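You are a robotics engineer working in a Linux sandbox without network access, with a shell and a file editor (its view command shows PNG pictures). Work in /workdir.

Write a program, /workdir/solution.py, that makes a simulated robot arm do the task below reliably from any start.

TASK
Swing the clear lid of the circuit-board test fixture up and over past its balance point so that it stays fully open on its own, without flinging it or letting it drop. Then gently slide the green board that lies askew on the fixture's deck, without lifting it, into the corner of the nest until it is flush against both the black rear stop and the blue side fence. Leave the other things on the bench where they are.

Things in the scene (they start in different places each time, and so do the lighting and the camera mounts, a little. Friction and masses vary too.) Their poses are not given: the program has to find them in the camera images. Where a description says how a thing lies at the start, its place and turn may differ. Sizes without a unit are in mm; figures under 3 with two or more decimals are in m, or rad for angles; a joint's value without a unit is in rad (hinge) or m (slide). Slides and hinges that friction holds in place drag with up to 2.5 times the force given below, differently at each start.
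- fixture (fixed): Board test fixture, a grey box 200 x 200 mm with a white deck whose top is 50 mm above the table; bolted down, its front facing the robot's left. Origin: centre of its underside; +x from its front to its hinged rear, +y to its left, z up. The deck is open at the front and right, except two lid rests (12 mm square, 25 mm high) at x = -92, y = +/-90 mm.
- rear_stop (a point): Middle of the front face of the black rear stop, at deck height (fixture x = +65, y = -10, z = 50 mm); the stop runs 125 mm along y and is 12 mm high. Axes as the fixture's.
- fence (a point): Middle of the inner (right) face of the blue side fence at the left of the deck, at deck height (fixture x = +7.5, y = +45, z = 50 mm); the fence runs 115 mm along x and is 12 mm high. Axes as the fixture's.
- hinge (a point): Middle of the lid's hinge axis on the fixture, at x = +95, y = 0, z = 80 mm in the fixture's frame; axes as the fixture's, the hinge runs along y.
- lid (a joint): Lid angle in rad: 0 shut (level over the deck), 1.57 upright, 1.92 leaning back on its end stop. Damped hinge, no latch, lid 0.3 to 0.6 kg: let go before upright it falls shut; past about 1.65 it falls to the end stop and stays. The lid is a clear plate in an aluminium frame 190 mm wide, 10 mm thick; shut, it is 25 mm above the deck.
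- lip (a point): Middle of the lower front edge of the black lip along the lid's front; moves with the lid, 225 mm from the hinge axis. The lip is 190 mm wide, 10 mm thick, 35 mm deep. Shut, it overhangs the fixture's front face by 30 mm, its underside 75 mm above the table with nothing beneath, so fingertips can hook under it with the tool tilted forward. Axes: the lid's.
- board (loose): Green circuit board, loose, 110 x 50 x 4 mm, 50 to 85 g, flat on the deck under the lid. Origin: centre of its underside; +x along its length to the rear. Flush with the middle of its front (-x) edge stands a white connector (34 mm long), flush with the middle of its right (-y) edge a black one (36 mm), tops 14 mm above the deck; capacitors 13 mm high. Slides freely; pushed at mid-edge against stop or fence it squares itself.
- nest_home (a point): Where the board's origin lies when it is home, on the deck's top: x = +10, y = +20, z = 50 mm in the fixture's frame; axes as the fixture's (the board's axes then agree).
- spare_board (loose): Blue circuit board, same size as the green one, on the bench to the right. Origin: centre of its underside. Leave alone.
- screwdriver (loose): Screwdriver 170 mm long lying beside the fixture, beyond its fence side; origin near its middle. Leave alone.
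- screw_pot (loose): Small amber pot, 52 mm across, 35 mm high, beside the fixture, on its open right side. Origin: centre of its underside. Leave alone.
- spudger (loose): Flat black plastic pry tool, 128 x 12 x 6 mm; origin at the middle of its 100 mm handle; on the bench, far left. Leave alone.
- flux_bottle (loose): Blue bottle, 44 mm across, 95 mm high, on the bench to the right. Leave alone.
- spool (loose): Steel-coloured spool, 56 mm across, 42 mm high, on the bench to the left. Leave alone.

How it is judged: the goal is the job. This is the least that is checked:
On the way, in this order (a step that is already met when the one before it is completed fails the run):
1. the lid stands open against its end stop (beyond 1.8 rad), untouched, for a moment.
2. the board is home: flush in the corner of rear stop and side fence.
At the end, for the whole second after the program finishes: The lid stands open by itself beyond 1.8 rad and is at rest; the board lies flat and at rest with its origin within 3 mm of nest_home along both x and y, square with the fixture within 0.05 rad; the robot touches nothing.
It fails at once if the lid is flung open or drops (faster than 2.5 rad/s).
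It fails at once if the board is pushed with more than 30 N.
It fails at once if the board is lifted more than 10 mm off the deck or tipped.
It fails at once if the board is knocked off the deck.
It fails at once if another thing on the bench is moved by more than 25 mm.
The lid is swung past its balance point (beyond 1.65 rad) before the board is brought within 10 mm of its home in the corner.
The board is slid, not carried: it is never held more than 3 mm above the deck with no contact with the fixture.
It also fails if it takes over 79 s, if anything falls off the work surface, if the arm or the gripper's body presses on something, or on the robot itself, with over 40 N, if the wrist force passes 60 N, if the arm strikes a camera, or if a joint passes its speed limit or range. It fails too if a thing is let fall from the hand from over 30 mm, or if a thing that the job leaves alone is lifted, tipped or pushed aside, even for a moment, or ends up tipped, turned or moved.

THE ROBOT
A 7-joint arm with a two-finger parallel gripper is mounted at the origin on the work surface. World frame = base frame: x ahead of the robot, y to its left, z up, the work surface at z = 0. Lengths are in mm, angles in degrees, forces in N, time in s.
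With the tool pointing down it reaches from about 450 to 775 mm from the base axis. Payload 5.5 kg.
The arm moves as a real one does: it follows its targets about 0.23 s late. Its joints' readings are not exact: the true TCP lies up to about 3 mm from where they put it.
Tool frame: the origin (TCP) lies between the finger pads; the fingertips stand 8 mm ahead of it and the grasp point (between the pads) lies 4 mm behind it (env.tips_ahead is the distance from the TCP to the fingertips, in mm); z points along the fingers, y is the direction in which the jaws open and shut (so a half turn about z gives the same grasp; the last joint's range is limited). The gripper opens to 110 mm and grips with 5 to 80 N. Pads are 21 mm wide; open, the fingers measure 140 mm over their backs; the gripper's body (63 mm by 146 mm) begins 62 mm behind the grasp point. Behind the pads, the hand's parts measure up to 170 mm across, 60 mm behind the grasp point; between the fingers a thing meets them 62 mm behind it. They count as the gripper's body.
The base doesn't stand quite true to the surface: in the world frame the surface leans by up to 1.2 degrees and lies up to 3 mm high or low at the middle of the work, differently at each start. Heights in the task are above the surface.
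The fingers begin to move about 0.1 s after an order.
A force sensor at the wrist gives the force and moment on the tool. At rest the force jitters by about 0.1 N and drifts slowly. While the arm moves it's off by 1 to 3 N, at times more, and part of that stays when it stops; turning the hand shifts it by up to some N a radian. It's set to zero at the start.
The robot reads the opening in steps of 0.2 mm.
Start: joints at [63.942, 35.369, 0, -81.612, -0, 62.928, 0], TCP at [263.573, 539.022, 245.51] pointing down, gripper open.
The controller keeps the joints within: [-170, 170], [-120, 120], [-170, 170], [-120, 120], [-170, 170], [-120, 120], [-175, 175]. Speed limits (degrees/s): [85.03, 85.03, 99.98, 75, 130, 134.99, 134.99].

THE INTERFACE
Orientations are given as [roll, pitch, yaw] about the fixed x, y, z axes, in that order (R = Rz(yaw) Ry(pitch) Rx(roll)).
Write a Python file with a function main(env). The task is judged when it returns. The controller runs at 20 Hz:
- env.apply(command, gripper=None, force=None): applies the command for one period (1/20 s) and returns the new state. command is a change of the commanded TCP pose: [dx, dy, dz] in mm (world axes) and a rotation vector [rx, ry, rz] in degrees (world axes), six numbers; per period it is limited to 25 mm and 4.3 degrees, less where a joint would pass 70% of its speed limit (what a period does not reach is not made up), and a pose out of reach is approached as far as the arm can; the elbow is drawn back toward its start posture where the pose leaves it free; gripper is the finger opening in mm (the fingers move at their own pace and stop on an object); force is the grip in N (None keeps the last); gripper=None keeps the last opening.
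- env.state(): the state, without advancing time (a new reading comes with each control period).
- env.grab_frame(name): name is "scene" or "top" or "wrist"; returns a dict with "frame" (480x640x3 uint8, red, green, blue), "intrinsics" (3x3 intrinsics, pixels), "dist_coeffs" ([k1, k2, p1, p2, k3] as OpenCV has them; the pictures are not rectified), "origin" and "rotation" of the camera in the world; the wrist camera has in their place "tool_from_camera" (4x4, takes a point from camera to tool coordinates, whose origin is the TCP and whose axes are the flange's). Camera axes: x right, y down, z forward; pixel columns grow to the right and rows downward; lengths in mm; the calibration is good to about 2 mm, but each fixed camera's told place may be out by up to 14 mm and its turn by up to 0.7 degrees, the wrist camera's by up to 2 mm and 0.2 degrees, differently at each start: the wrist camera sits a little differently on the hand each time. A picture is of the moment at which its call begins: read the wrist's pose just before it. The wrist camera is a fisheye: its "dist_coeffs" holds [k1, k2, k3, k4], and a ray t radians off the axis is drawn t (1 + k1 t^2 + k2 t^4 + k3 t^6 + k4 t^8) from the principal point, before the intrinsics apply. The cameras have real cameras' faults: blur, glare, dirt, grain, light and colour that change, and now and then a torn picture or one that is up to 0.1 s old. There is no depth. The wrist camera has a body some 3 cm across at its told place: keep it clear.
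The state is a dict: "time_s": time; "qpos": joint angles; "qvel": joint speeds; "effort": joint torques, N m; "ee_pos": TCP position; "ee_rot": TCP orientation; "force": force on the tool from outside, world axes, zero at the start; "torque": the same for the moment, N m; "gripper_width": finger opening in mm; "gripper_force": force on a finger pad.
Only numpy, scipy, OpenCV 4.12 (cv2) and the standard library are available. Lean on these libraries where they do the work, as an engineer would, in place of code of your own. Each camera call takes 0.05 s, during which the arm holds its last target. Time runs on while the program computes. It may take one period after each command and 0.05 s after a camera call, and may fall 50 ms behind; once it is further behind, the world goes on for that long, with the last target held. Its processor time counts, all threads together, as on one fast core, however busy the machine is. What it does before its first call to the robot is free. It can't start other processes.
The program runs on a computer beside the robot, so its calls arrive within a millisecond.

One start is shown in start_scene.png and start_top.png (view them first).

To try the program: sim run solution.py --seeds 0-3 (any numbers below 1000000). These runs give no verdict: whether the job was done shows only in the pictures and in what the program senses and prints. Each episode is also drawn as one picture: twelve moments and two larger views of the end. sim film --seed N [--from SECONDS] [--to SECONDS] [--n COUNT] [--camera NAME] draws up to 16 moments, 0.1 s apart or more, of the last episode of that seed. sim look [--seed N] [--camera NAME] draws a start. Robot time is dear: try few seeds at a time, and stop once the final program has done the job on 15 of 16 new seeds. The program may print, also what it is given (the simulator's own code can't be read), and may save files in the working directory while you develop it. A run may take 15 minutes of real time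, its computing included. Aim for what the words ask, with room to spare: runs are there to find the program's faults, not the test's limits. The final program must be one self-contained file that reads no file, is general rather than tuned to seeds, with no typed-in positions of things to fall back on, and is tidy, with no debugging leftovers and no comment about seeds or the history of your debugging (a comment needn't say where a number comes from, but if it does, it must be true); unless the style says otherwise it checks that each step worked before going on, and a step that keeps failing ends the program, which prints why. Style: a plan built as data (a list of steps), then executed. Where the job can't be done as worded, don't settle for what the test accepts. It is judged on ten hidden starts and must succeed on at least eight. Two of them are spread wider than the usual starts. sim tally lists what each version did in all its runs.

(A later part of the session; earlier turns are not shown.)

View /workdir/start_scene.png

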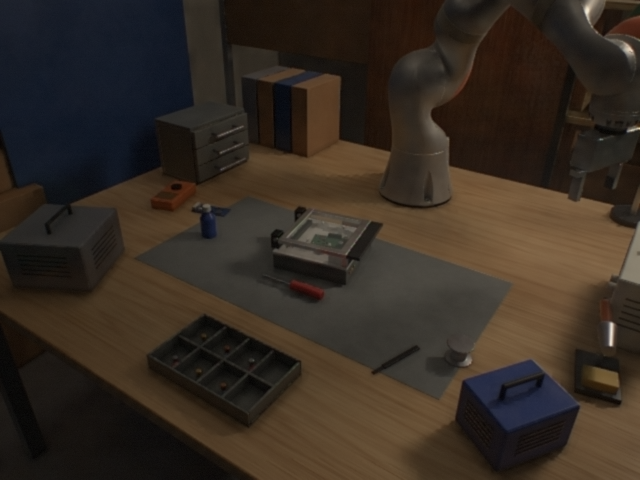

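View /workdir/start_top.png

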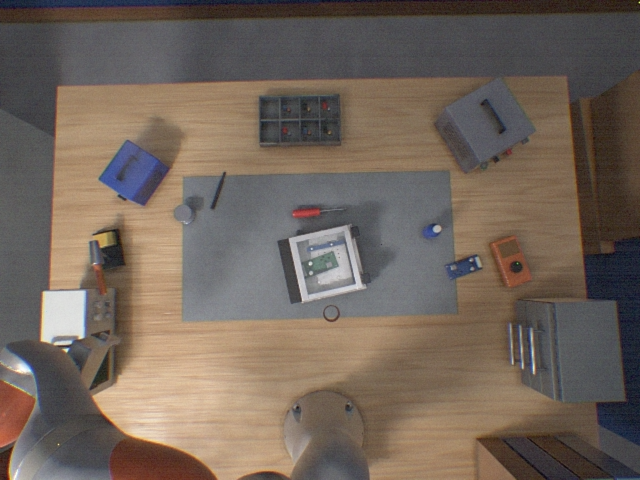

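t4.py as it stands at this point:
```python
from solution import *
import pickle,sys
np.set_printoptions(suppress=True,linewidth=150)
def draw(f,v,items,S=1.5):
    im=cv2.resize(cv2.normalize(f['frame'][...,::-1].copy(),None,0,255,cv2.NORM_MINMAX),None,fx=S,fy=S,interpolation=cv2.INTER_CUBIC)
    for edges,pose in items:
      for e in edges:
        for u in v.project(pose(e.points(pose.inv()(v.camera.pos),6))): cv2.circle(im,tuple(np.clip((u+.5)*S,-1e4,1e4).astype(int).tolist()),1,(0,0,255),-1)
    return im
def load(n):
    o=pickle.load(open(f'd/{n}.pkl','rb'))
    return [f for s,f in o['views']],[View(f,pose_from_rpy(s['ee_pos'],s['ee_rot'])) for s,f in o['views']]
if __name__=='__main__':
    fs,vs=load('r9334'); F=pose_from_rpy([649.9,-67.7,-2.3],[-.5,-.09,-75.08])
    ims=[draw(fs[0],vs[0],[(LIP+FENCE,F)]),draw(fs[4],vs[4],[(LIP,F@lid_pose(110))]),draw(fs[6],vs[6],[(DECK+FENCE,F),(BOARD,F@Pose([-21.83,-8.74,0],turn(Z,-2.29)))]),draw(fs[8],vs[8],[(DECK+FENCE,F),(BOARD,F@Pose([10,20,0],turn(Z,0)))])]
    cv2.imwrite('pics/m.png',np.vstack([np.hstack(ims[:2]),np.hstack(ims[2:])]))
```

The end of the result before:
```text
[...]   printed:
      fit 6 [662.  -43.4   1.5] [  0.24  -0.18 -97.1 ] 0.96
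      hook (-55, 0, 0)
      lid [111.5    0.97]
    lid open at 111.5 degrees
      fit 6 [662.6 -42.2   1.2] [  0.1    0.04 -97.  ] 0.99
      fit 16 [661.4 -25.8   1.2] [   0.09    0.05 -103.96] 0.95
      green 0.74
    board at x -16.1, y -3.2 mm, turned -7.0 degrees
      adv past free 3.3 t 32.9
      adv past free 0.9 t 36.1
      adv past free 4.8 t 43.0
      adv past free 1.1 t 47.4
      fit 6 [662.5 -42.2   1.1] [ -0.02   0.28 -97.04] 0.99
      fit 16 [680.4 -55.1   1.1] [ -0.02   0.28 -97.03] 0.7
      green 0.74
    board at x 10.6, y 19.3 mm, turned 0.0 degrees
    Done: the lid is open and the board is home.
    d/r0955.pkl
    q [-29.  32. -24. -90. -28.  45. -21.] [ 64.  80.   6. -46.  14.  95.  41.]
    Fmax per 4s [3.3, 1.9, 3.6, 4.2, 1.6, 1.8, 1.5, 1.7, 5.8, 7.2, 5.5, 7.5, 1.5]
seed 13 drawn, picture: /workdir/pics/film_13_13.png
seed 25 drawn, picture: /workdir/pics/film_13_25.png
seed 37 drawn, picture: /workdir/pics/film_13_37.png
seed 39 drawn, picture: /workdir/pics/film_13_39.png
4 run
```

```bash
cd /workdir; cat > t10.py <<'E'
from t4 import *
rows=[]
for n in sys.argv[1:]:
    fs,vs=load(n); print(len(fs))
    rows.append(np.hstack([cv2.resize(cv2.normalize(f['frame'][110:360,170:500,::-1].copy(),None,0,300,cv2.NORM_MINMAX),None,fx=1.45,fy=1.45) for f in fs[10:13]]+[cv2.resize(cv2.normalize(fs[-1]['frame'][70:195,285:450,::-1].copy(),None,0,255,cv2.NORM_MINMAX),(478,362),interpolation=cv2.INTER_CUBIC)]))
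cv2.imwrite('pics/m.png',np.vstack(rows))
E
python3 t10.py r7869 r9201 r9903 r0955
```

View /workdir/pics/m.png

```text
16
16
16
16
```

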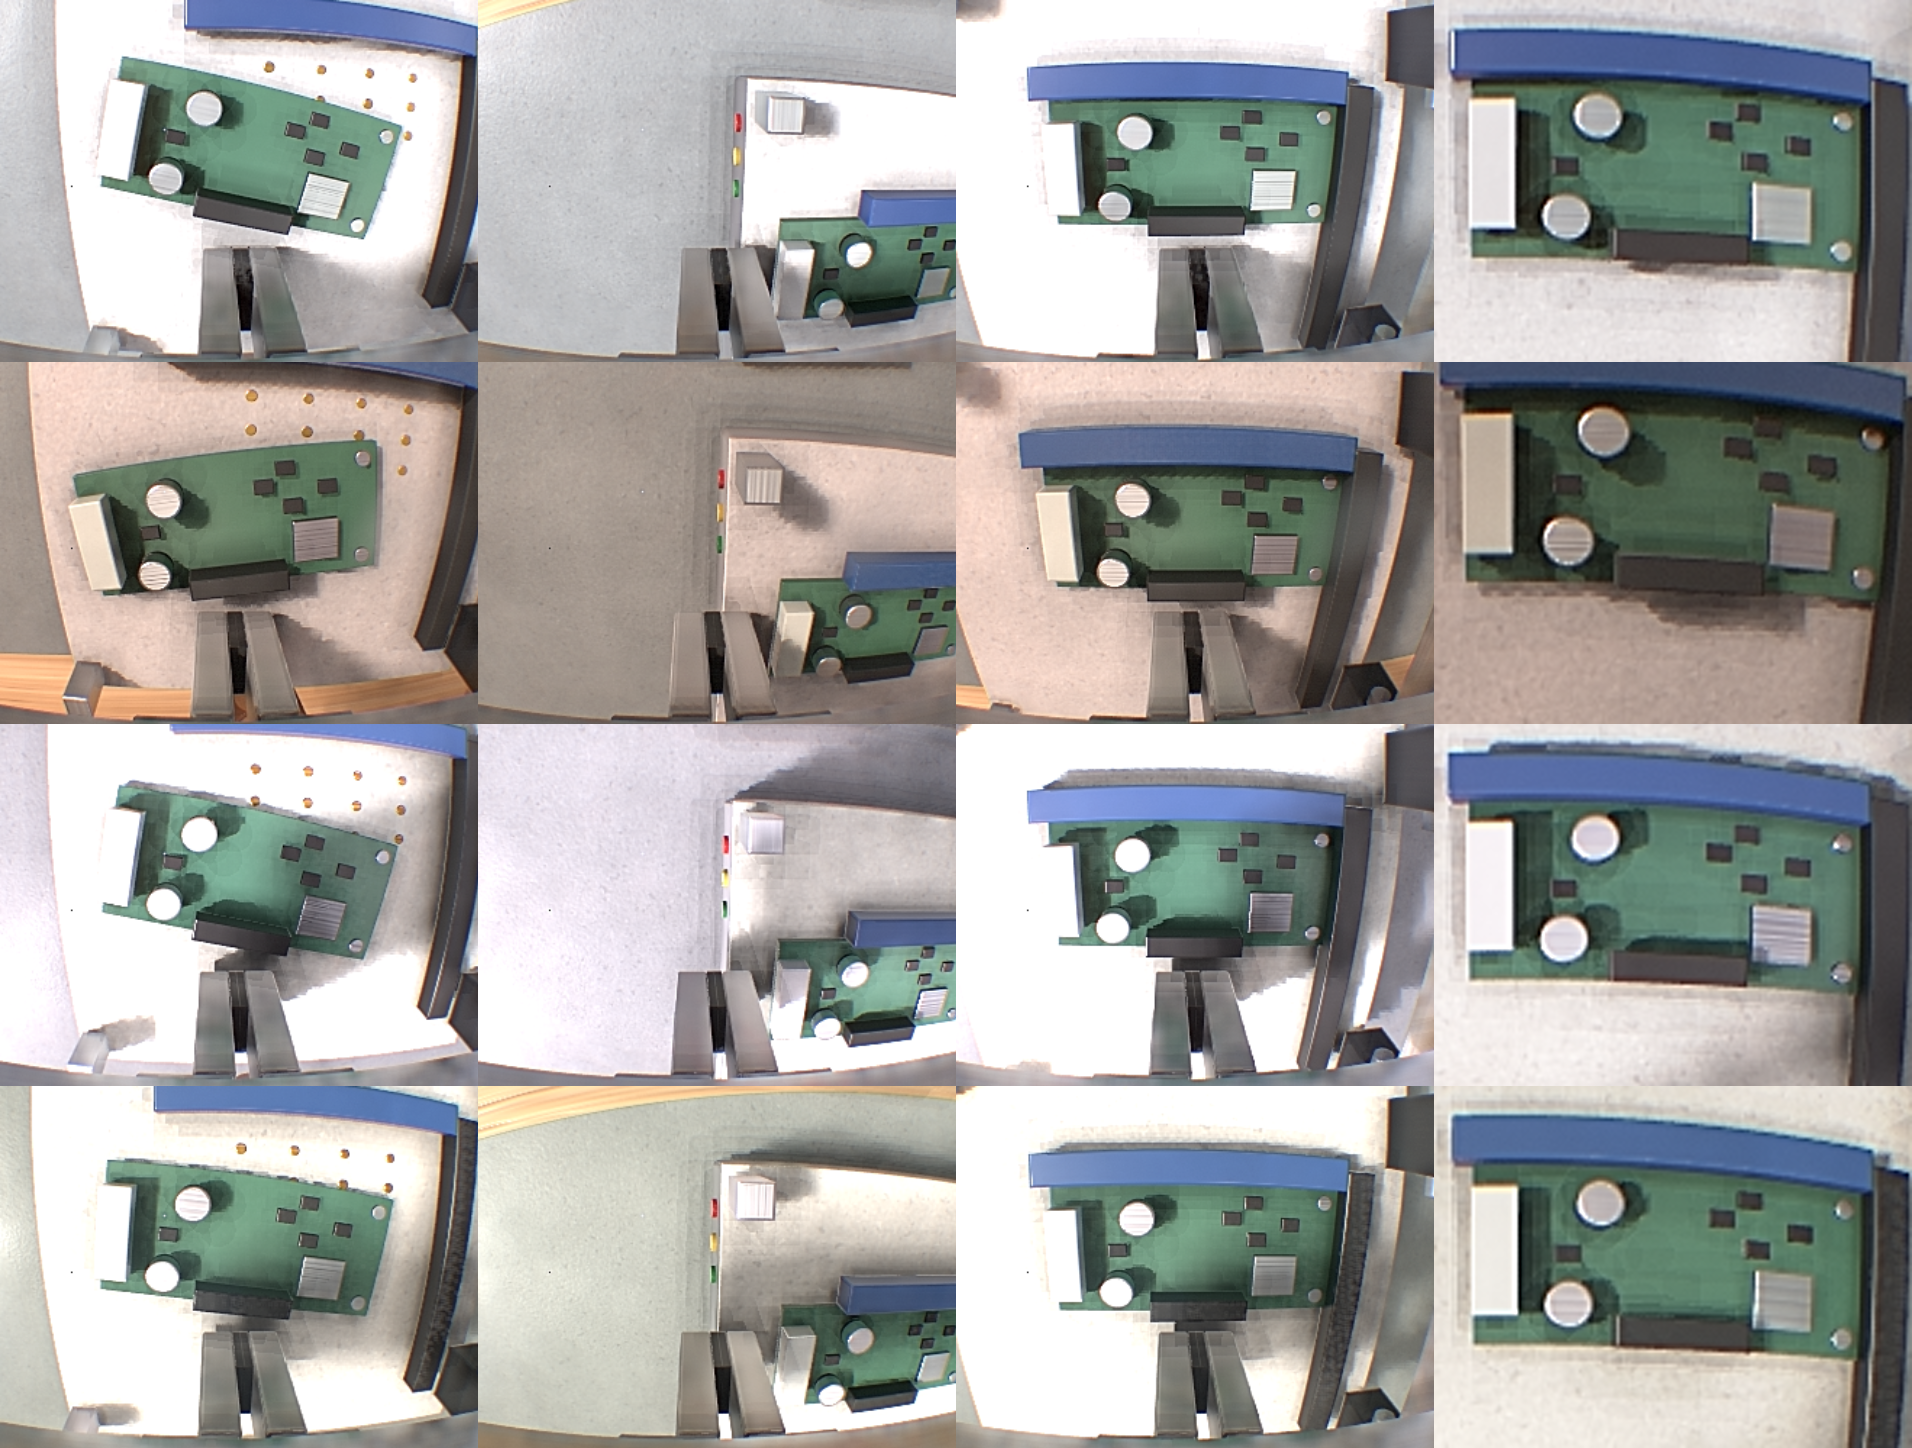

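```bash
cd /workdir; sed -i "s/^FINGERS_HALF = .*/FINGERS_HALF = np.array([15.0, 13.0, 0.0])  # from the middle of the shut fingers to where they meet the board/" solution.py; python3 -m pyflakes solution.py 2>/dev/null; awk 'length>120' solution.py; sed -n '1,60p;300,600p' solution.py
```

```bash
cd /workdir; sim run solution.py --seeds 5000-5007 2>&1
```

```text
"""Open the test fixture's lid, then slide the green board into the corner of its nest.

The lip is caged between the jaws and carried to the end stop, so the lid never swings free.
The board is pushed on its connectors with the shut fingers until the wrist feels the fence or
the stop. Poses come from fitting known edges to the camera pictures. Units: mm, degrees, N, s.
"""
from collections import Counter
from dataclasses import dataclass
from itertools import product
from typing import Callable

import cv2
import numpy as np
from scipy.ndimage import gaussian_filter1d, map_coordinates
from scipy.optimize import least_squares
from scipy.spatial.transform import Rotation, Slerp

cv2.setNumThreads(1)

X, Y, Z = np.eye(3)

# Fixture and board, in the fixture's frame.
DECK_Z = 50.0
RAIL_TOP_Z = 62.0
LID_TOP_Z = 85.0
HINGE = np.array([95.0, 0.0, 80.0])
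LID_LENGTH = 225.0
LIP_THICKNESS = 10.0
LID_OPEN = 104.0
HOME = np.array([10.0, 20.0, 0.0])
BOARD_HALF = np.array([55.0, 25.0, 0.0])
BOARD_TOP_Z = 54.0
CHIP_TOP_Z = 56.0
CONNECTOR_TOP_Z = 64.0

# Robot.
PERIOD = 0.05
SHOULDER = np.array([0.0, 0.0, 360.0])
WRIST_BEHIND_TCP = 275.5
WRIST_REACH = (428.0, 785.0)
FINGERS_HALF = np.array([15.0, 13.0, 0.0])  # from the middle of the shut fingers to where they meet the board
FORCE_LIMIT = 20.0

# Choices.
LIP_DEPTH = 14.0  # how far the lip sits inside the jaws
HOOK_SLANT = 30.0  # between the fingers and the lid at first, to keep the hand off the table
SWING_START = -3.0
SWING_END = 105.0
PUSH_HEIGHT = 5.0  # fingertips above the deck
HOP_HEIGHT = 28.0
TOUCH_SPEED, TOUCH_FORCE = 1.5, 2.0
SEAT_SPEED, SEAT_FORCE = 3.0, 3.0
HOME_TOLERANCE = 1.8
SQUARE_TOLERANCE = 1.5
LAST_STEP_TIME = 70.0  # no step is begun later


class StepFailed(Exception):
    """A step did not work; it may be tried again."""


    def misses(q):
        pose = moved(q)
        return np.concatenate([np.sum((view.project(pose(points)) - pixels) * normals, axis=1)
                               for view, (points, pixels, normals, _) in zip(views, matches) if len(points)])

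    def residuals(q, scale):
        miss = misses(q)
        return np.r_[miss / np.sqrt(1 + (miss / scale) ** 2), 3 * q]

    q = np.zeros(6)
    for reach in (6, 3, 2):
        matches = [find_edges(view, edges, moved(q), reach) for view in views]
        if not any(len(match[0]) for match in matches):
            return guess, 0.0
        q = least_squares(residuals, q, args=(reach / 2,), max_nfev=12).x
    return moved(q), np.sum(np.abs(misses(q)) < 1.5) / sum(match[3] for match in matches)


def green_share(view, board):
    """How much of the face of a board at this pose looks green."""
    face = np.mgrid[-50:51:4, -21:22:3, BOARD_TOP_Z:BOARD_TOP_Z + 1].reshape(3, -1).T
    pixels = view.project(board(face))
    return np.mean(view.sample("green", pixels) > 0.15 * view.sample("light", pixels))


def lid_angle(views, fixture):
    """The angle of the raised lid, seen from above its lip, and how dark the lip is against what lies behind."""
    angles = np.arange(70.0, 120.0, 0.5)
    contrasts = np.zeros(len(angles))
    lip = np.linspace(HINGE + [-LID_LENGTH, -80, 2], HINGE + [-LID_LENGTH, 80, 2], 40)
    for i, angle in enumerate(angles):
        points = (fixture @ lid_pose(angle))(np.array([lip, lip + 6 * Z]))
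        for view in views:
            on, behind = view.sample("light", view.project(points))
            contrasts[i] += np.median(np.log(behind / on)) / len(views)
    return angles[contrasts.argmax()], contrasts.max()


# ---------------------------------------------------------------- motion

class Arm:
    """Keeps the commanded pose and moves it smoothly, watching the wrist force."""

    def __init__(self, env):
        self.env = env
        self.state = env.state()
        self.target = self.pose

    @property
    def pose(self):
        return pose_from_rpy(self.state["ee_pos"], self.state["ee_rot"])

    @property
    def force(self):
        return np.array(self.state["force"])

    def command(self, pose, opening=None):
        spin = (pose.rot * self.target.rot.inv()).as_rotvec(degrees=True)
        self.state = self.env.apply(np.r_[pose.pos - self.target.pos, spin], gripper=opening, force=15)
        self.target = pose

    def hold(self, seconds, opening=None):
        for _ in range(round(seconds / PERIOD)):
            self.command(self.target, opening)

    def follow(self, path, seconds):
        """Run along `path(s)`, a pose and a jaw opening for s from 0 to 1, easing in and out."""
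        limit = max(FORCE_LIMIT, np.linalg.norm(self.force) + 5)
        for t in np.linspace(0, 1, int(np.ceil(seconds / PERIOD)) + 1)[1:]:
            self.command(*path(t * t * (3 - 2 * t)))
            if np.linalg.norm(self.force) > limit:
                self.command(self.pose)
                raise StepFailed(f"the hand met something unexpected at {self.pose.pos.round()}")

    def move(self, goal, speed=150.0, opening=None):
        start = self.target
        spin = Slerp([0, 1], Rotation.concatenate([start.rot, goal.rot]))
        distance = np.linalg.norm(goal.pos - start.pos)
        angle = np.degrees((goal.rot * start.rot.inv()).magnitude())
        seconds = max(distance / speed, angle / 30, np.sqrt(distance / 130), PERIOD)
        self.follow(lambda s: (Pose(start.pos + s * (goal.pos - start.pos), spin(s)), opening), seconds)

    def arrive(self, goal, speed=150.0, opening=None):
        """Move, come to rest, and make up for any motion that the controller dropped."""
        for _ in range(2):
            self.move(goal, speed, opening)
            for _ in range(20):
                self.hold(PERIOD)
                if np.abs(self.state["qvel"]).max() < 0.7 and np.linalg.norm(self.pose.pos - goal.pos) < 0.4:
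                    break
            error = goal.inv() @ self.pose
            if np.linalg.norm(error.pos) < 1.0 and np.degrees(error.rot.magnitude()) < 0.5:
                return
            self.target = self.pose
        raise StepFailed(f"the arm cannot get to {goal.pos.round()}")

    def advance(self, direction, free, most, creep, threshold):
        """Go along `direction` until `threshold` resists: briskly for `free` mm, then at `creep`, up to `most`.

        Eases off on contact and returns how far that was, or None if nothing was met.
        """
        brisk, ramp = 20.0, 60.0
        start, travel, reached, speed = self.target, 0.0, 0.0, 0.0
        resistance = [-self.force @ direction]
        while travel < most:
            speed = min(np.clip(2.0 * (free - reached), creep, brisk), speed + ramp * PERIOD)
            travel += speed * PERIOD
            self.command(start.shifted(travel * direction))
            reached = (self.pose.pos - start.pos) @ direction
            resistance.append(-self.force @ direction)
            if resistance[-1] - np.median(resistance[-30:]) > threshold:
                self.command(start.shifted((reached - 1.0) * direction))
                return reached
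        return None

    def look(self, camera="wrist", count=2):
        views = []
        for _ in range(count):
            self.state = self.env.state()
            views.append(View(self.env.grab_frame(camera), self.pose if camera == "wrist" else None))
        return views


# ---------------------------------------------------------------- the job

class Job:
    """What is known of the scene, and the actions that work on it. An action that finds it has not worked raises."""

    def __init__(self, env):
        self.arm = Arm(env)
        self.tips_ahead = env.tips_ahead
        self.fixture = None  # in the world
        self.board = None  # in the fixture's frame
        self.hook = None  # where along the lip it is held, and the tool's first and last lean
        self.push_lean = 0.0
        self.deck_z = DECK_Z  # as the fingertips find it

    def tool(self, tips, tilt=0.0, lean=0.0):
        """The TCP pose that puts the fingertips at `tips` in the fixture's frame."""
        rot = tool_rotation(tilt, lean)
        return self.fixture @ Pose(tips - rot.apply(self.tips_ahead * Z), rot)

    def upright(self, tips):
        """The same, with the tool as near to vertical as the arm's reach allows."""
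        return self.tool(tips, lean=least_lean(lambda lean: [self.tool(tips, lean=lean)]))

    @property
    def tips(self):
        return self.fixture.inv()(self.arm.target(self.tips_ahead * Z))

    # Finding the fixture

    def spot_fixture(self):
        view, = self.arm.look("top", count=1)
        work_area = Pose([600, 0, 0], turn(Z, -90))
        self.fixture, score = search(view, LIP + FENCE, work_area, 280, np.arange(-45, 46, 3), 3.0)
        require(score > 0.4, f"no fixture in the top picture (score {score:.2f})")

    def approach_fixture(self):
        """Turn about the base at the start's height, clear of the things on the bench."""
        start = self.arm.target
        bearing = np.degrees(np.arctan2(*self.fixture.pos[1::-1]) - np.arctan2(*start.pos[1::-1]))
        self.arm.follow(lambda s: (Pose(np.zeros(3), turn(Z, 0.8 * bearing * s)) @ start, 0), abs(bearing) / 35)

    def measure_fixture(self):
        views = []
        for x in (-40, -150):
            self.arm.arrive(self.upright([x, -75, 165]), opening=0)
            views += self.arm.look()
        guess, _ = search(views[0], LIP + FENCE, self.fixture, 45, np.arange(-6, 6.1, 1.5), 2.0)
        fixture, share = fit(views, LIP + FENCE, guess, [10, 10, 4, 0.5, 0.5, 3])
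        require(share > 0.45, f"only {share:.0%} of the lip's and fence's edges are seen")
        self.fixture = fixture

    # The lid

    def cage(self, angle, y, first_lean, last_lean):
        """The tool pose and jaw opening that carry the lip on the lower pad at this lid angle.

        The pads grip too well to slide in under the lip while they slant against the lid. So the
        slant dies away early, the fingers draw back meanwhile, and only then do the jaws narrow
        and the tool's sideways lean change.
        """
        fade = np.exp(-(angle - SWING_START) / HOOK_SLANT)
        tilt = 90.0 - angle - HOOK_SLANT * fade
        depth = LIP_DEPTH + 7.0 * fade
        opening = np.interp(angle, [35, 80], [48, LIP_THICKNESS + 7])
        lean = np.interp(angle, [35, SWING_END], [first_lean, last_lean])
        lip = lid_pose(angle)(HINGE + [-LID_LENGTH, y, -LIP_THICKNESS / 2])
        tips = lip + turn(Y, -tilt).apply([opening / 2, 0, -depth])
        return self.tool(tips, tilt, lean), opening

    def choose_hook(self):
        """Hold the lip as squarely and as near its middle as keeps the whole swing within reach."""
        def reachable(hook):
            ends = [backed_off(self.cage(angle, *hook)[0], 50) for angle in (SWING_START, SWING_END)]
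            angles = np.linspace(SWING_START, SWING_END, 9)
            return within_reach(ends) and within_reach([self.cage(angle, *hook)[0] for angle in angles])

        leans = range(-30, 37, 6)
        hooks = sorted(product((0, -55, 55), leans, leans),
                       key=lambda hook: abs(hook[0]) / 20 + abs(hook[1]) + abs(hook[2] - hook[1]) / 2)
        self.hook = next(filter(reachable, hooks), None)
        require(self.hook is not None, "the lid's swing is out of reach")

    def hook_lip(self):
        hook, opening = self.cage(SWING_START, *self.hook)
        ready = backed_off(hook, 40)
        self.arm.move(ready.shifted(40 * Z), opening=opening)
        self.arm.move(ready, speed=60)
        try:
            self.arm.arrive(hook, speed=35)
        except StepFailed:
            self.arm.move(ready)
            self.arm.move(ready.shifted(80 * Z))
            raise

    def swing_lid(self):
        self.arm.follow(lambda s: self.cage(SWING_START + s * (SWING_END - SWING_START), *self.hook), 7.5)
        self.arm.hold(0.3)

    def release_lid(self):
        """Part the jaws slowly, so that the rear finger lowers the lid onto its end stop, and withdraw."""
        pose, opening = self.cage(SWING_END, *self.hook)
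        self.arm.follow(lambda s: (pose, opening + 60 * s), 2.0)
        self.arm.hold(0.3)
        self.arm.arrive(backed_off(pose, 50))

    def check_lid(self):
        self.arm.hold(0.3)
        angle, contrast = lid_angle(self.arm.look(), self.fixture)
        require(contrast > 0.08, "the raised lid is not seen")
        require(angle > LID_OPEN, f"the lid stands at only {angle:.0f} degrees")
        print(f"lid open at {angle:.1f} degrees")

    def leave_lid(self):
        self.arm.arrive(self.upright([20, -50, 320]), speed=110)

    # The board

    def measure_board(self):
        if self.tips[2] < self.deck_z + HOP_HEIGHT:
            self.arm.move(self.arm.target.shifted(HOP_HEIGHT * Z))
        self.arm.arrive(self.upright([-20, -85, 125]), speed=110, opening=110)
        views = self.arm.look(count=3)
        fixture, share = fit(views, FENCE + DECK, self.fixture, [4, 4, 3, 0.3, 0.3, 1])
        require(share > 0.4, f"only {share:.0%} of the deck's edges are seen")
        guess, _ = search(views[-1], BOARD, fixture, 60, np.arange(-45, 46, 3), 1.5)
        board, share = fit(views, BOARD, guess, [10, 10, 0, 0, 0, 10])
        require(share > 0.25 and green_share(views[-1], board) > 0.35, "the board is not seen on the deck")
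        self.fixture, self.board = fixture, fixture.inv() @ board
        print(f"board at x {self.board.pos[0]:.1f}, y {self.board.pos[1]:.1f} mm, turned {self.board.yaw:.1f} degrees")

    def pusher(self, point, height):
        return self.tool([point[0], point[1], self.deck_z + height], lean=self.push_lean)

    def push_start(self, axis):
        """Where the fingers stand clear of the middle of the edge that is pushed along `axis`."""
        skew_margin = 20 * abs(np.tan(np.radians(self.board.yaw)))
        return self.board(-BOARD_HALF * axis) - (FINGERS_HALF + 12 + skew_margin) * axis

    def hop_to(self, point, height):
        """Go over the board's parts to `point` and come down there, with the fingers shut."""
        if np.linalg.norm((self.tips - point)[:2]) > 2:
            if self.tips[2] < self.deck_z + HOP_HEIGHT:
                self.arm.move(self.pusher(self.tips, HOP_HEIGHT))
            self.arm.move(self.pusher(point, HOP_HEIGHT), opening=0)
            self.arm.hold(0.2)
        self.arm.arrive(self.pusher(point, height), speed=35)

    def touch_deck(self):
        """Feel for the deck beside the board, so that the fingers push low on the connectors."""
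        spot = self.push_start(Y)
        places = [spot, self.push_start(X), HOME - (BOARD_HALF + FINGERS_HALF + 12) * Y, HOME - BOARD_HALF * X]
        self.push_lean = least_lean(lambda lean: [self.tool([x, y, DECK_Z], lean=lean) for x, y, _ in places])
        self.hop_to(spot, 8)
        touch = self.arm.advance(self.fixture.rot.apply(-Z), 4.5, 14, TOUCH_SPEED, TOUCH_FORCE)
        require(touch is not None and touch > 2.5, "the deck is not where it was seen")
        self.deck_z += 8 - touch

    def push(self, axis):
        """Push the board along `axis` until it is seated there, and stand off."""
        start = self.push_start(axis)
        self.hop_to(start, PUSH_HEIGHT)
        direction = self.fixture.rot.apply(axis)
        stroke = (HOME - BOARD_HALF - FINGERS_HALF - start) @ axis
        went = self.arm.advance(direction, stroke - 5, stroke + 8, SEAT_SPEED, SEAT_FORCE)
        self.arm.move(self.arm.target.shifted(-5 * direction))
        require(went is not None, "the board met nothing")
        require(went > stroke - 7, f"the board stuck {stroke - went:.0f} mm short")
        # The board has squared itself about the point where it was pushed.
        self.board = Pose(start + ((HOME - start) @ axis) * axis, Rotation.identity())

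    def check_home(self):
        off = np.abs(self.board.pos - HOME)[:2].max()
        require(off < HOME_TOLERANCE and abs(self.board.yaw) < SQUARE_TOLERANCE,
                f"the board is {off:.1f} mm and {self.board.yaw:.1f} degrees from home")


@dataclass
```

```text
seed 5000: ran (54.08 s, 0.92 s of it while the program computed)
  peaks (forces smoothed over 0.04 s; joint_speed as a share of its limit): {'wrist_N': 7.82, 'joint_speed': 0.44}
  printed:
    lid open at 111.0 degrees
    board at x -22.9, y -8.0 mm, turned -10.5 degrees
    board at x 10.3, y 19.2 mm, turned -0.1 degrees
    Done: the lid is open and the board is home.
seed 5001: ran (52.16 s, 0.91 s of it while the program computed)
  peaks (forces smoothed over 0.04 s; joint_speed as a share of its limit): {'wrist_N': 6.55, 'joint_speed': 0.45}
  printed:
    lid open at 111.5 degrees
    board at x -13.1, y -6.4 mm, turned -5.0 degrees
    board at x 10.4, y 19.2 mm, turned -0.1 degrees
    Done: the lid is open and the board is home.
seed 5002: ran (52.68 s, 0.88 s of it while the program computed)
  peaks (forces smoothed over 0.04 s; joint_speed as a share of its limit): {'wrist_N': 7.62, 'joint_speed': 0.41}
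  printed:
    lid open at 111.0 degrees
    board at x -21.0, y -11.7 mm, turned -3.5 degrees
    board at x 10.2, y 19.4 mm, turned -0.1 degrees
    Done: the lid is open and the board is home.
seed 5003: ran (54.47 s, 0.92 s of it while the program computed)
  peaks (forces smoothed over 0.04 s; joint_speed as a share of its limit): {'wrist_N': 6.86, 'joint_speed': 0.48}
  printed:
    lid open at 110.5 degrees
    board at x -19.2, y -4.6 mm, turned 3.7 degrees
    board at x 10.0, y 20.6 mm, turned -0.0 degrees
    Done: the lid is open and the board is home.
seed 5004: ran (53.83 s, 0.88 s of it while the program computed)
  peaks (forces smoothed over 0.04 s; joint_speed as a share of its limit): {'wrist_N': 7.96, 'joint_speed': 0.44}
  printed:
    lid open at 111.0 degrees
    board at x -24.7, y -10.1 mm, turned -1.6 degrees
    board at x 10.3, y 19.0 mm, turned -0.1 degrees
    Done: the lid is open and the board is home.
seed 5005: ran (52.1 s, 0.9 s of it while the program computed)
  peaks (forces smoothed over 0.04 s; joint_speed as a share of its limit): {'wrist_N': 8.43, 'joint_speed': 0.46}
  printed:
    lid open at 110.5 degrees
    board at x -11.4, y -7.4 mm, turned -9.8 degrees
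    board at x 10.1, y 19.4 mm, turned -0.0 degrees
    Done: the lid is open and the board is home.
seed 5006: ran (54.54 s, 0.84 s of it while the program computed)
  peaks (forces smoothed over 0.04 s; joint_speed as a share of its limit): {'wrist_N': 7.3, 'joint_speed': 0.49}
  printed:
    lid open at 110.0 degrees
    board at x -18.3, y -5.0 mm, turned -0.5 degrees
    board at x 10.3, y 19.5 mm, turned -0.1 degrees
    Done: the lid is open and the board is home.
seed 5007: ran (54.62 s, 0.87 s of it while the program computed)
  peaks (forces smoothed over 0.04 s; joint_speed as a share of its limit): {'wrist_N': 7.66, 'joint_speed': 0.46}
  printed:
    lid open at 110.0 degrees
    board at x -25.0, y -15.5 mm, turned 9.5 degrees
    board at x 10.1, y 20.7 mm, turned -0.1 degrees
    Done: the lid is open and the board is home.
seed 5000 drawn, picture: /workdir/pics/film_21_5000.png
seed 5001 drawn, picture: /workdir/pics/film_21_5001.png
seed 5002 drawn, picture: /workdir/pics/film_21_5002.png
seed 5003 drawn, picture: /workdir/pics/film_21_5003.png
seed 5004 drawn, picture: /workdir/pics/film_21_5004.png
seed 5005 drawn, picture: /workdir/pics/film_21_5005.png
seed 5006 drawn, picture: /workdir/pics/film_21_5006.png
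seed 5007 drawn, picture: /workdir/pics/film_21_5007.png
8 run
```

```bash
cd /workdir; sim run solution.py --seeds 5008-5015 2>&1 | grep -v drawn; sim tally; python3 - <<'E'
import cv2,glob,numpy as np
fs=[glob.glob(f'pics/film_*_{s}.png')[0] for s in range(5000,5016)]
ims=[cv2.imread(f) for f in fs]
w=[cv2.resize(i[750:950,220:520],None,fx=1.6,fy=1.6,interpolation=cv2.INTER_CUBIC) for i in ims]
cv2.imwrite('pics/m.png',np.vstack([np.hstack(w[i:i+4]) for i in range(0,16,4)]))
w=[cv2.resize(np.hstack([i[15:200,0:300],i[465:650,900:1200]]),None,fx=1.1,fy=1.1) for i in ims]
w+= [w[0]*0]*2
cv2.imwrite('pics/z.png',np.vstack([np.hstack(w[i:i+3]) for i in range(0,18,3)]))
E
```

View /workdir/pics/m.png

View /workdir/pics/z.png

```text
seed 5008: ran (53.3 s, 0.9 s of it while the program computed)
  peaks (forces smoothed over 0.04 s; joint_speed as a share of its limit): {'wrist_N': 6.56, 'joint_speed': 0.48}
  printed:
    lid open at 110.5 degrees
    board at x -25.7, y -11.1 mm, turned -5.8 degrees
    board at x 10.5, y 19.0 mm, turned -0.1 degrees
    Done: the lid is open and the board is home.
seed 5009: ran (52.93 s, 0.88 s of it while the program computed)
  peaks (forces smoothed over 0.04 s; joint_speed as a share of its limit): {'wrist_N': 7.03, 'joint_speed': 0.4}
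  printed:
    lid open at 110.5 degrees
    board at x -19.7, y -14.7 mm, turned 8.8 degrees
    board at x 10.1, y 19.2 mm, turned -0.2 degrees
    Done: the lid is open and the board is home.
seed 5010: ran (53.56 s, 0.86 s of it while the program computed)
  peaks (forces smoothed over 0.04 s; joint_speed as a share of its limit): {'wrist_N': 5.83, 'joint_speed': 0.41}
  printed:
    lid open at 110.0 degrees
    board at x -12.2, y -7.0 mm, turned -4.6 degrees
    board at x 9.2, y 21.0 mm, turned 0.2 degrees
    Done: the lid is open and the board is home.
seed 5011: ran (52.99 s, 0.94 s of it while the program computed)
  peaks (forces smoothed over 0.04 s; joint_speed as a share of its limit): {'wrist_N': 8.15, 'joint_speed': 0.45}
  printed:
    lid open at 110.0 degrees
    board at x -10.1, y -12.4 mm, turned 2.7 degrees
    board at x 10.0, y 19.7 mm, turned 0.1 degrees
    Done: the lid is open and the board is home.
seed 5012: ran (53.14 s, 0.84 s of it while the program computed)
  peaks (forces smoothed over 0.04 s; joint_speed as a share of its limit): {'wrist_N': 7.68, 'joint_speed': 0.47}
  printed:
    lid open at 111.0 degrees
    board at x -18.7, y -8.8 mm, turned -8.2 degrees
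    board at x 10.3, y 19.3 mm, turned 0.0 degrees
    Done: the lid is open and the board is home.
seed 5013: ran (54.89 s, 0.84 s of it while the program computed)
  peaks (forces smoothed over 0.04 s; joint_speed as a share of its limit): {'wrist_N': 6.22, 'joint_speed': 0.39}
  printed:
    lid open at 111.0 degrees
    board at x -19.0, y -14.2 mm, turned -7.9 degrees
    board at x 10.4, y 19.2 mm, turned 0.1 degrees
    Done: the lid is open and the board is home.
seed 5014: ran (52.62 s, 0.87 s of it while the program computed)
  peaks (forces smoothed over 0.04 s; joint_speed as a share of its limit): {'wrist_N': 8.1, 'joint_speed': 0.43}
  printed:
    lid open at 110.5 degrees
    board at x -14.7, y -1.3 mm, turned -7.9 degrees
    board at x 10.1, y 19.7 mm, turned 0.1 degrees
    Done: the lid is open and the board is home.
seed 5015: ran (53.76 s, 0.91 s of it while the program computed)
  peaks (forces smoothed over 0.04 s; joint_speed as a share of its limit): {'wrist_N': 8.75, 'joint_speed': 0.49}
  printed:
    lid open at 111.0 degrees
    board at x -19.7, y -3.3 mm, turned 0.4 degrees
    board at x 10.1, y 20.0 mm, turned 0.0 degrees
    Done: the lid is open and the board is home.
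8 run
version 1, probe.py: 1 runs, on seeds 0; peak wrist force 0 N, highest fall 0 mm, largest shift of a thing to be left alone 0 mm
version 2, probe.py: 2 runs, on seeds 1-2; peak wrist force 1 N, highest fall 0 mm, largest shift of a thing to be left alone 0 mm
version 3, dev.py: 1 runs, on seeds 1; peak wrist force 22 N, highest fall 0 mm, largest shift of a thing to be left alone 0 mm
version 4, dev.py: 1 runs, on seeds 1; peak wrist force 11 N, highest fall 0 mm, largest shift of a thing to be left alone 0 mm
version 5, dev.py: 4 runs, on seeds 2,18,22,32; peak wrist force 15 N, highest fall 0 mm, largest shift of a thing to be left alone 0 mm
version 6, dev.py: 4 runs, on seeds 13,25,37,39; peak wrist force 8 N, highest fall 0 mm, largest shift of a thing to be left alone 0 mm
version 7, solution.py as it stands: 16 runs, on seeds 5000-5015; peak wrist force 9 N, highest fall 0 mm, largest shift of a thing to be left alone 0 mm
```

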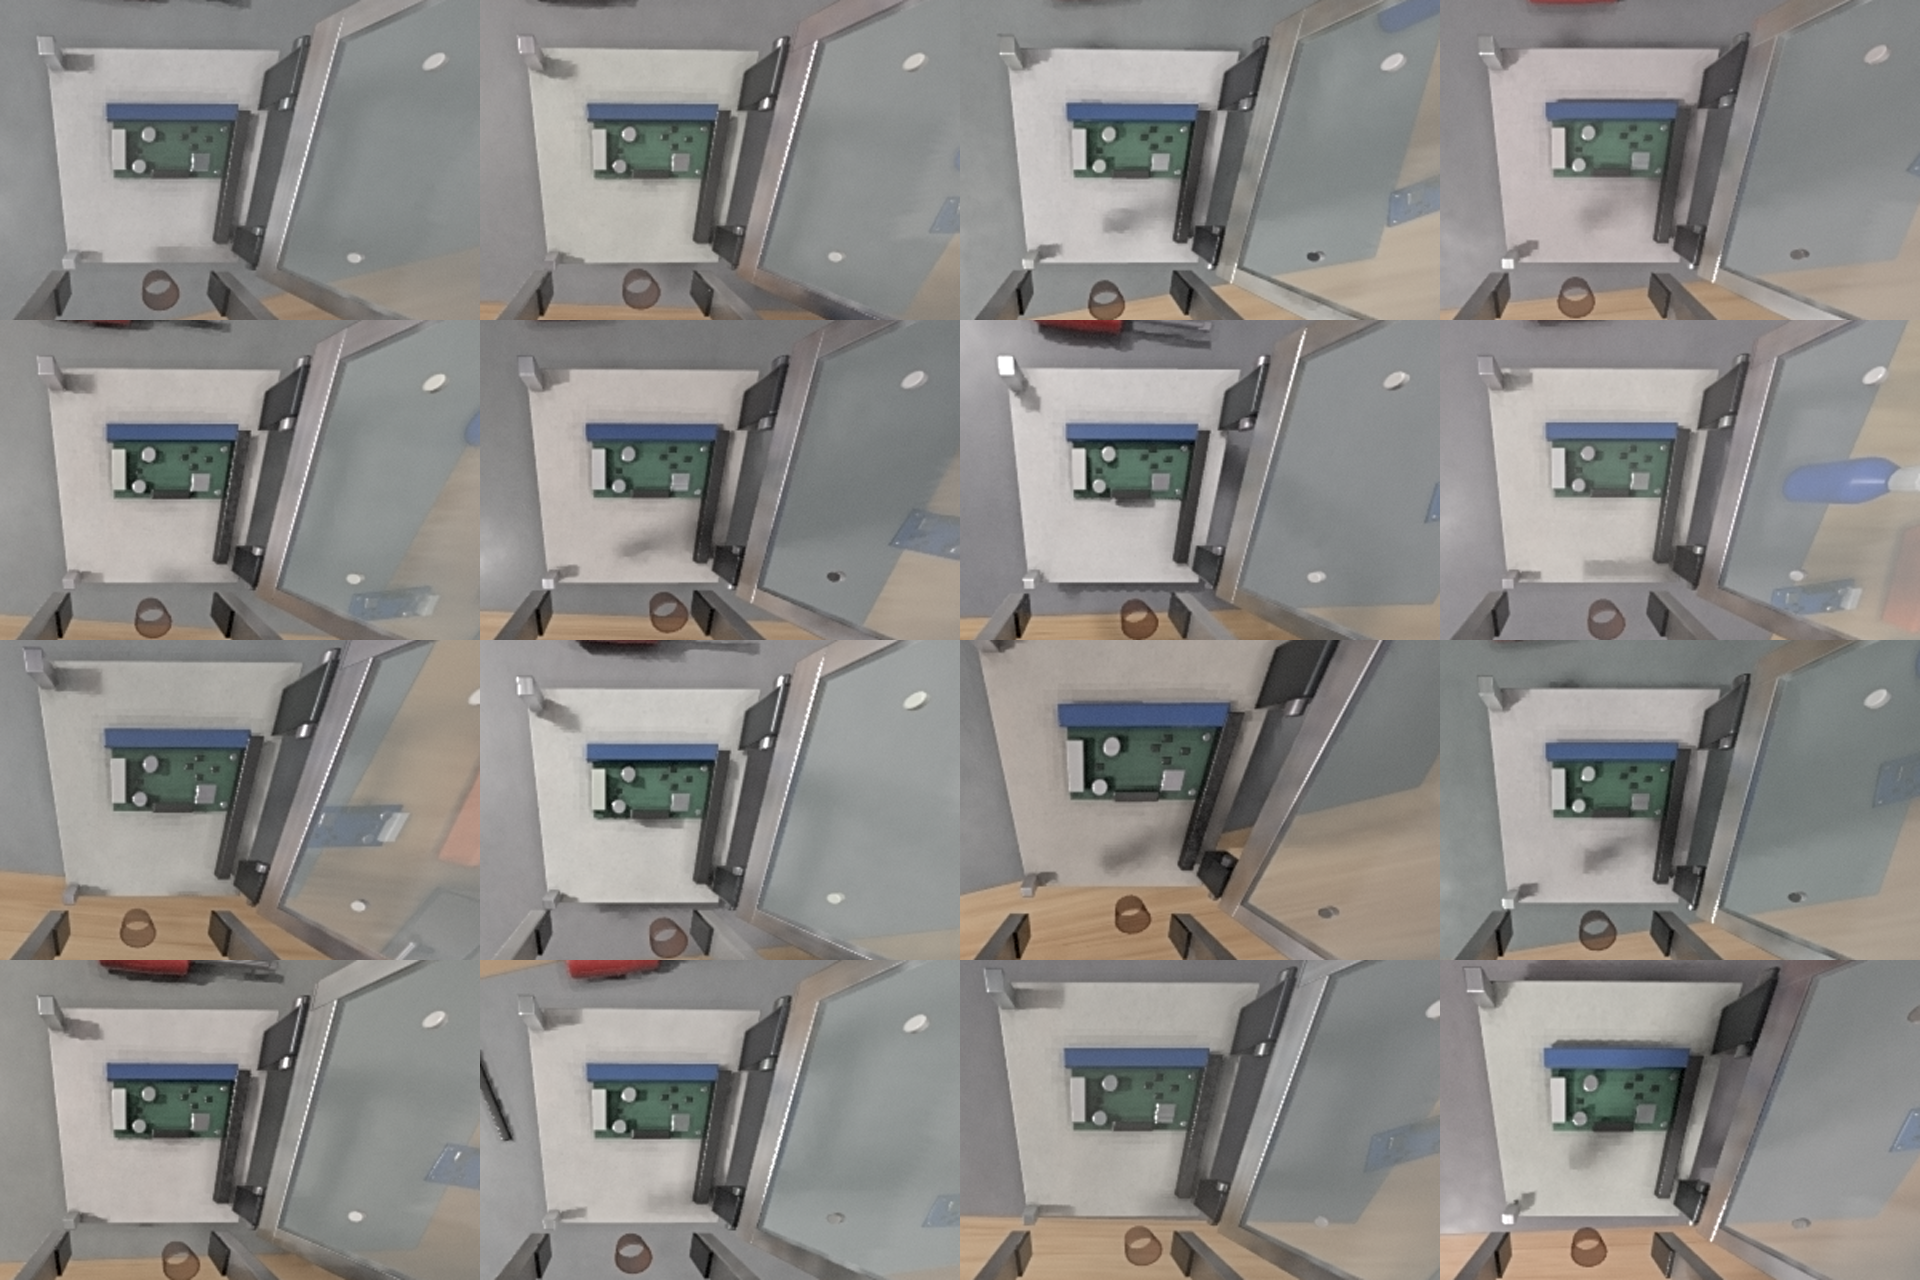

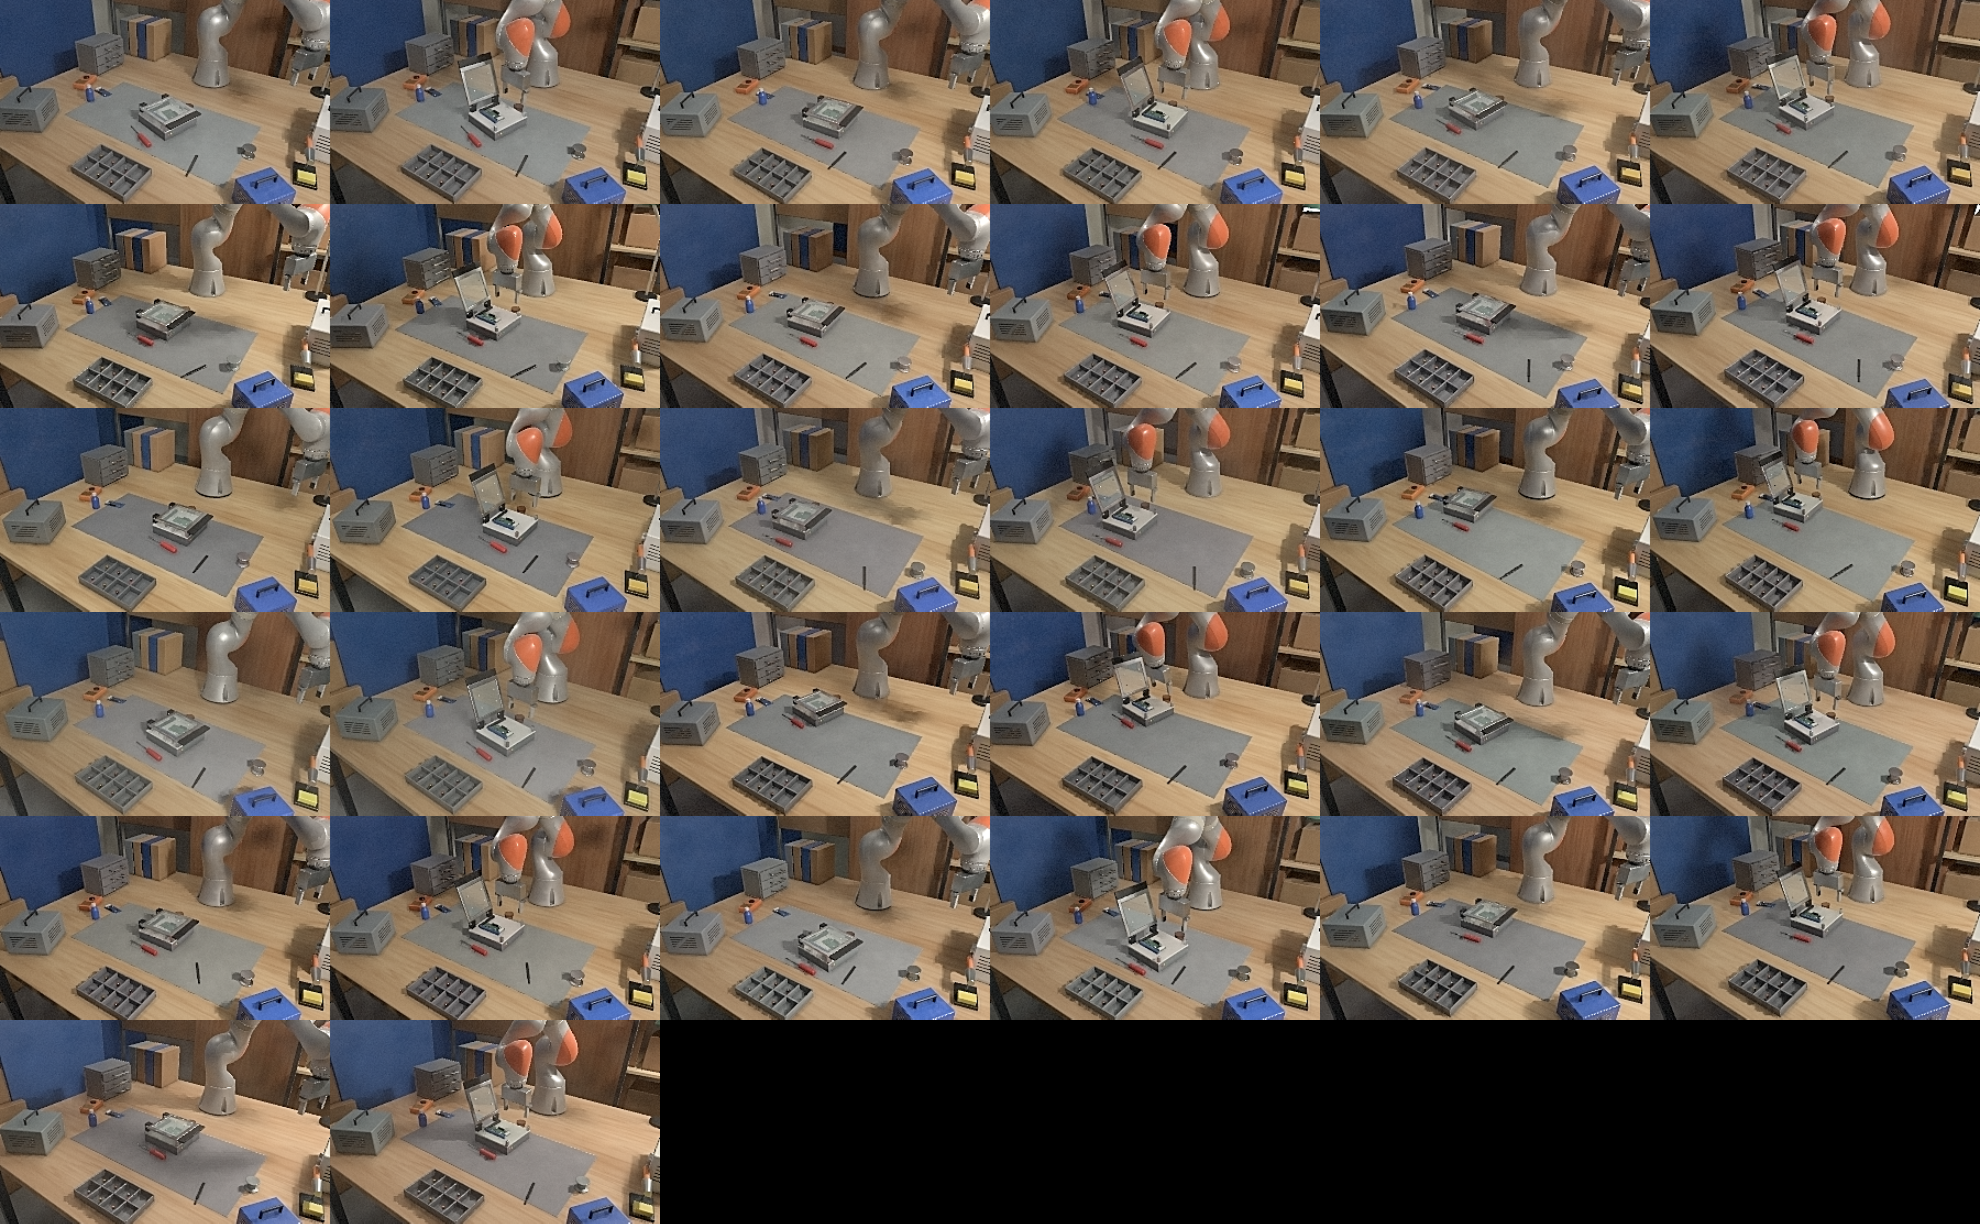

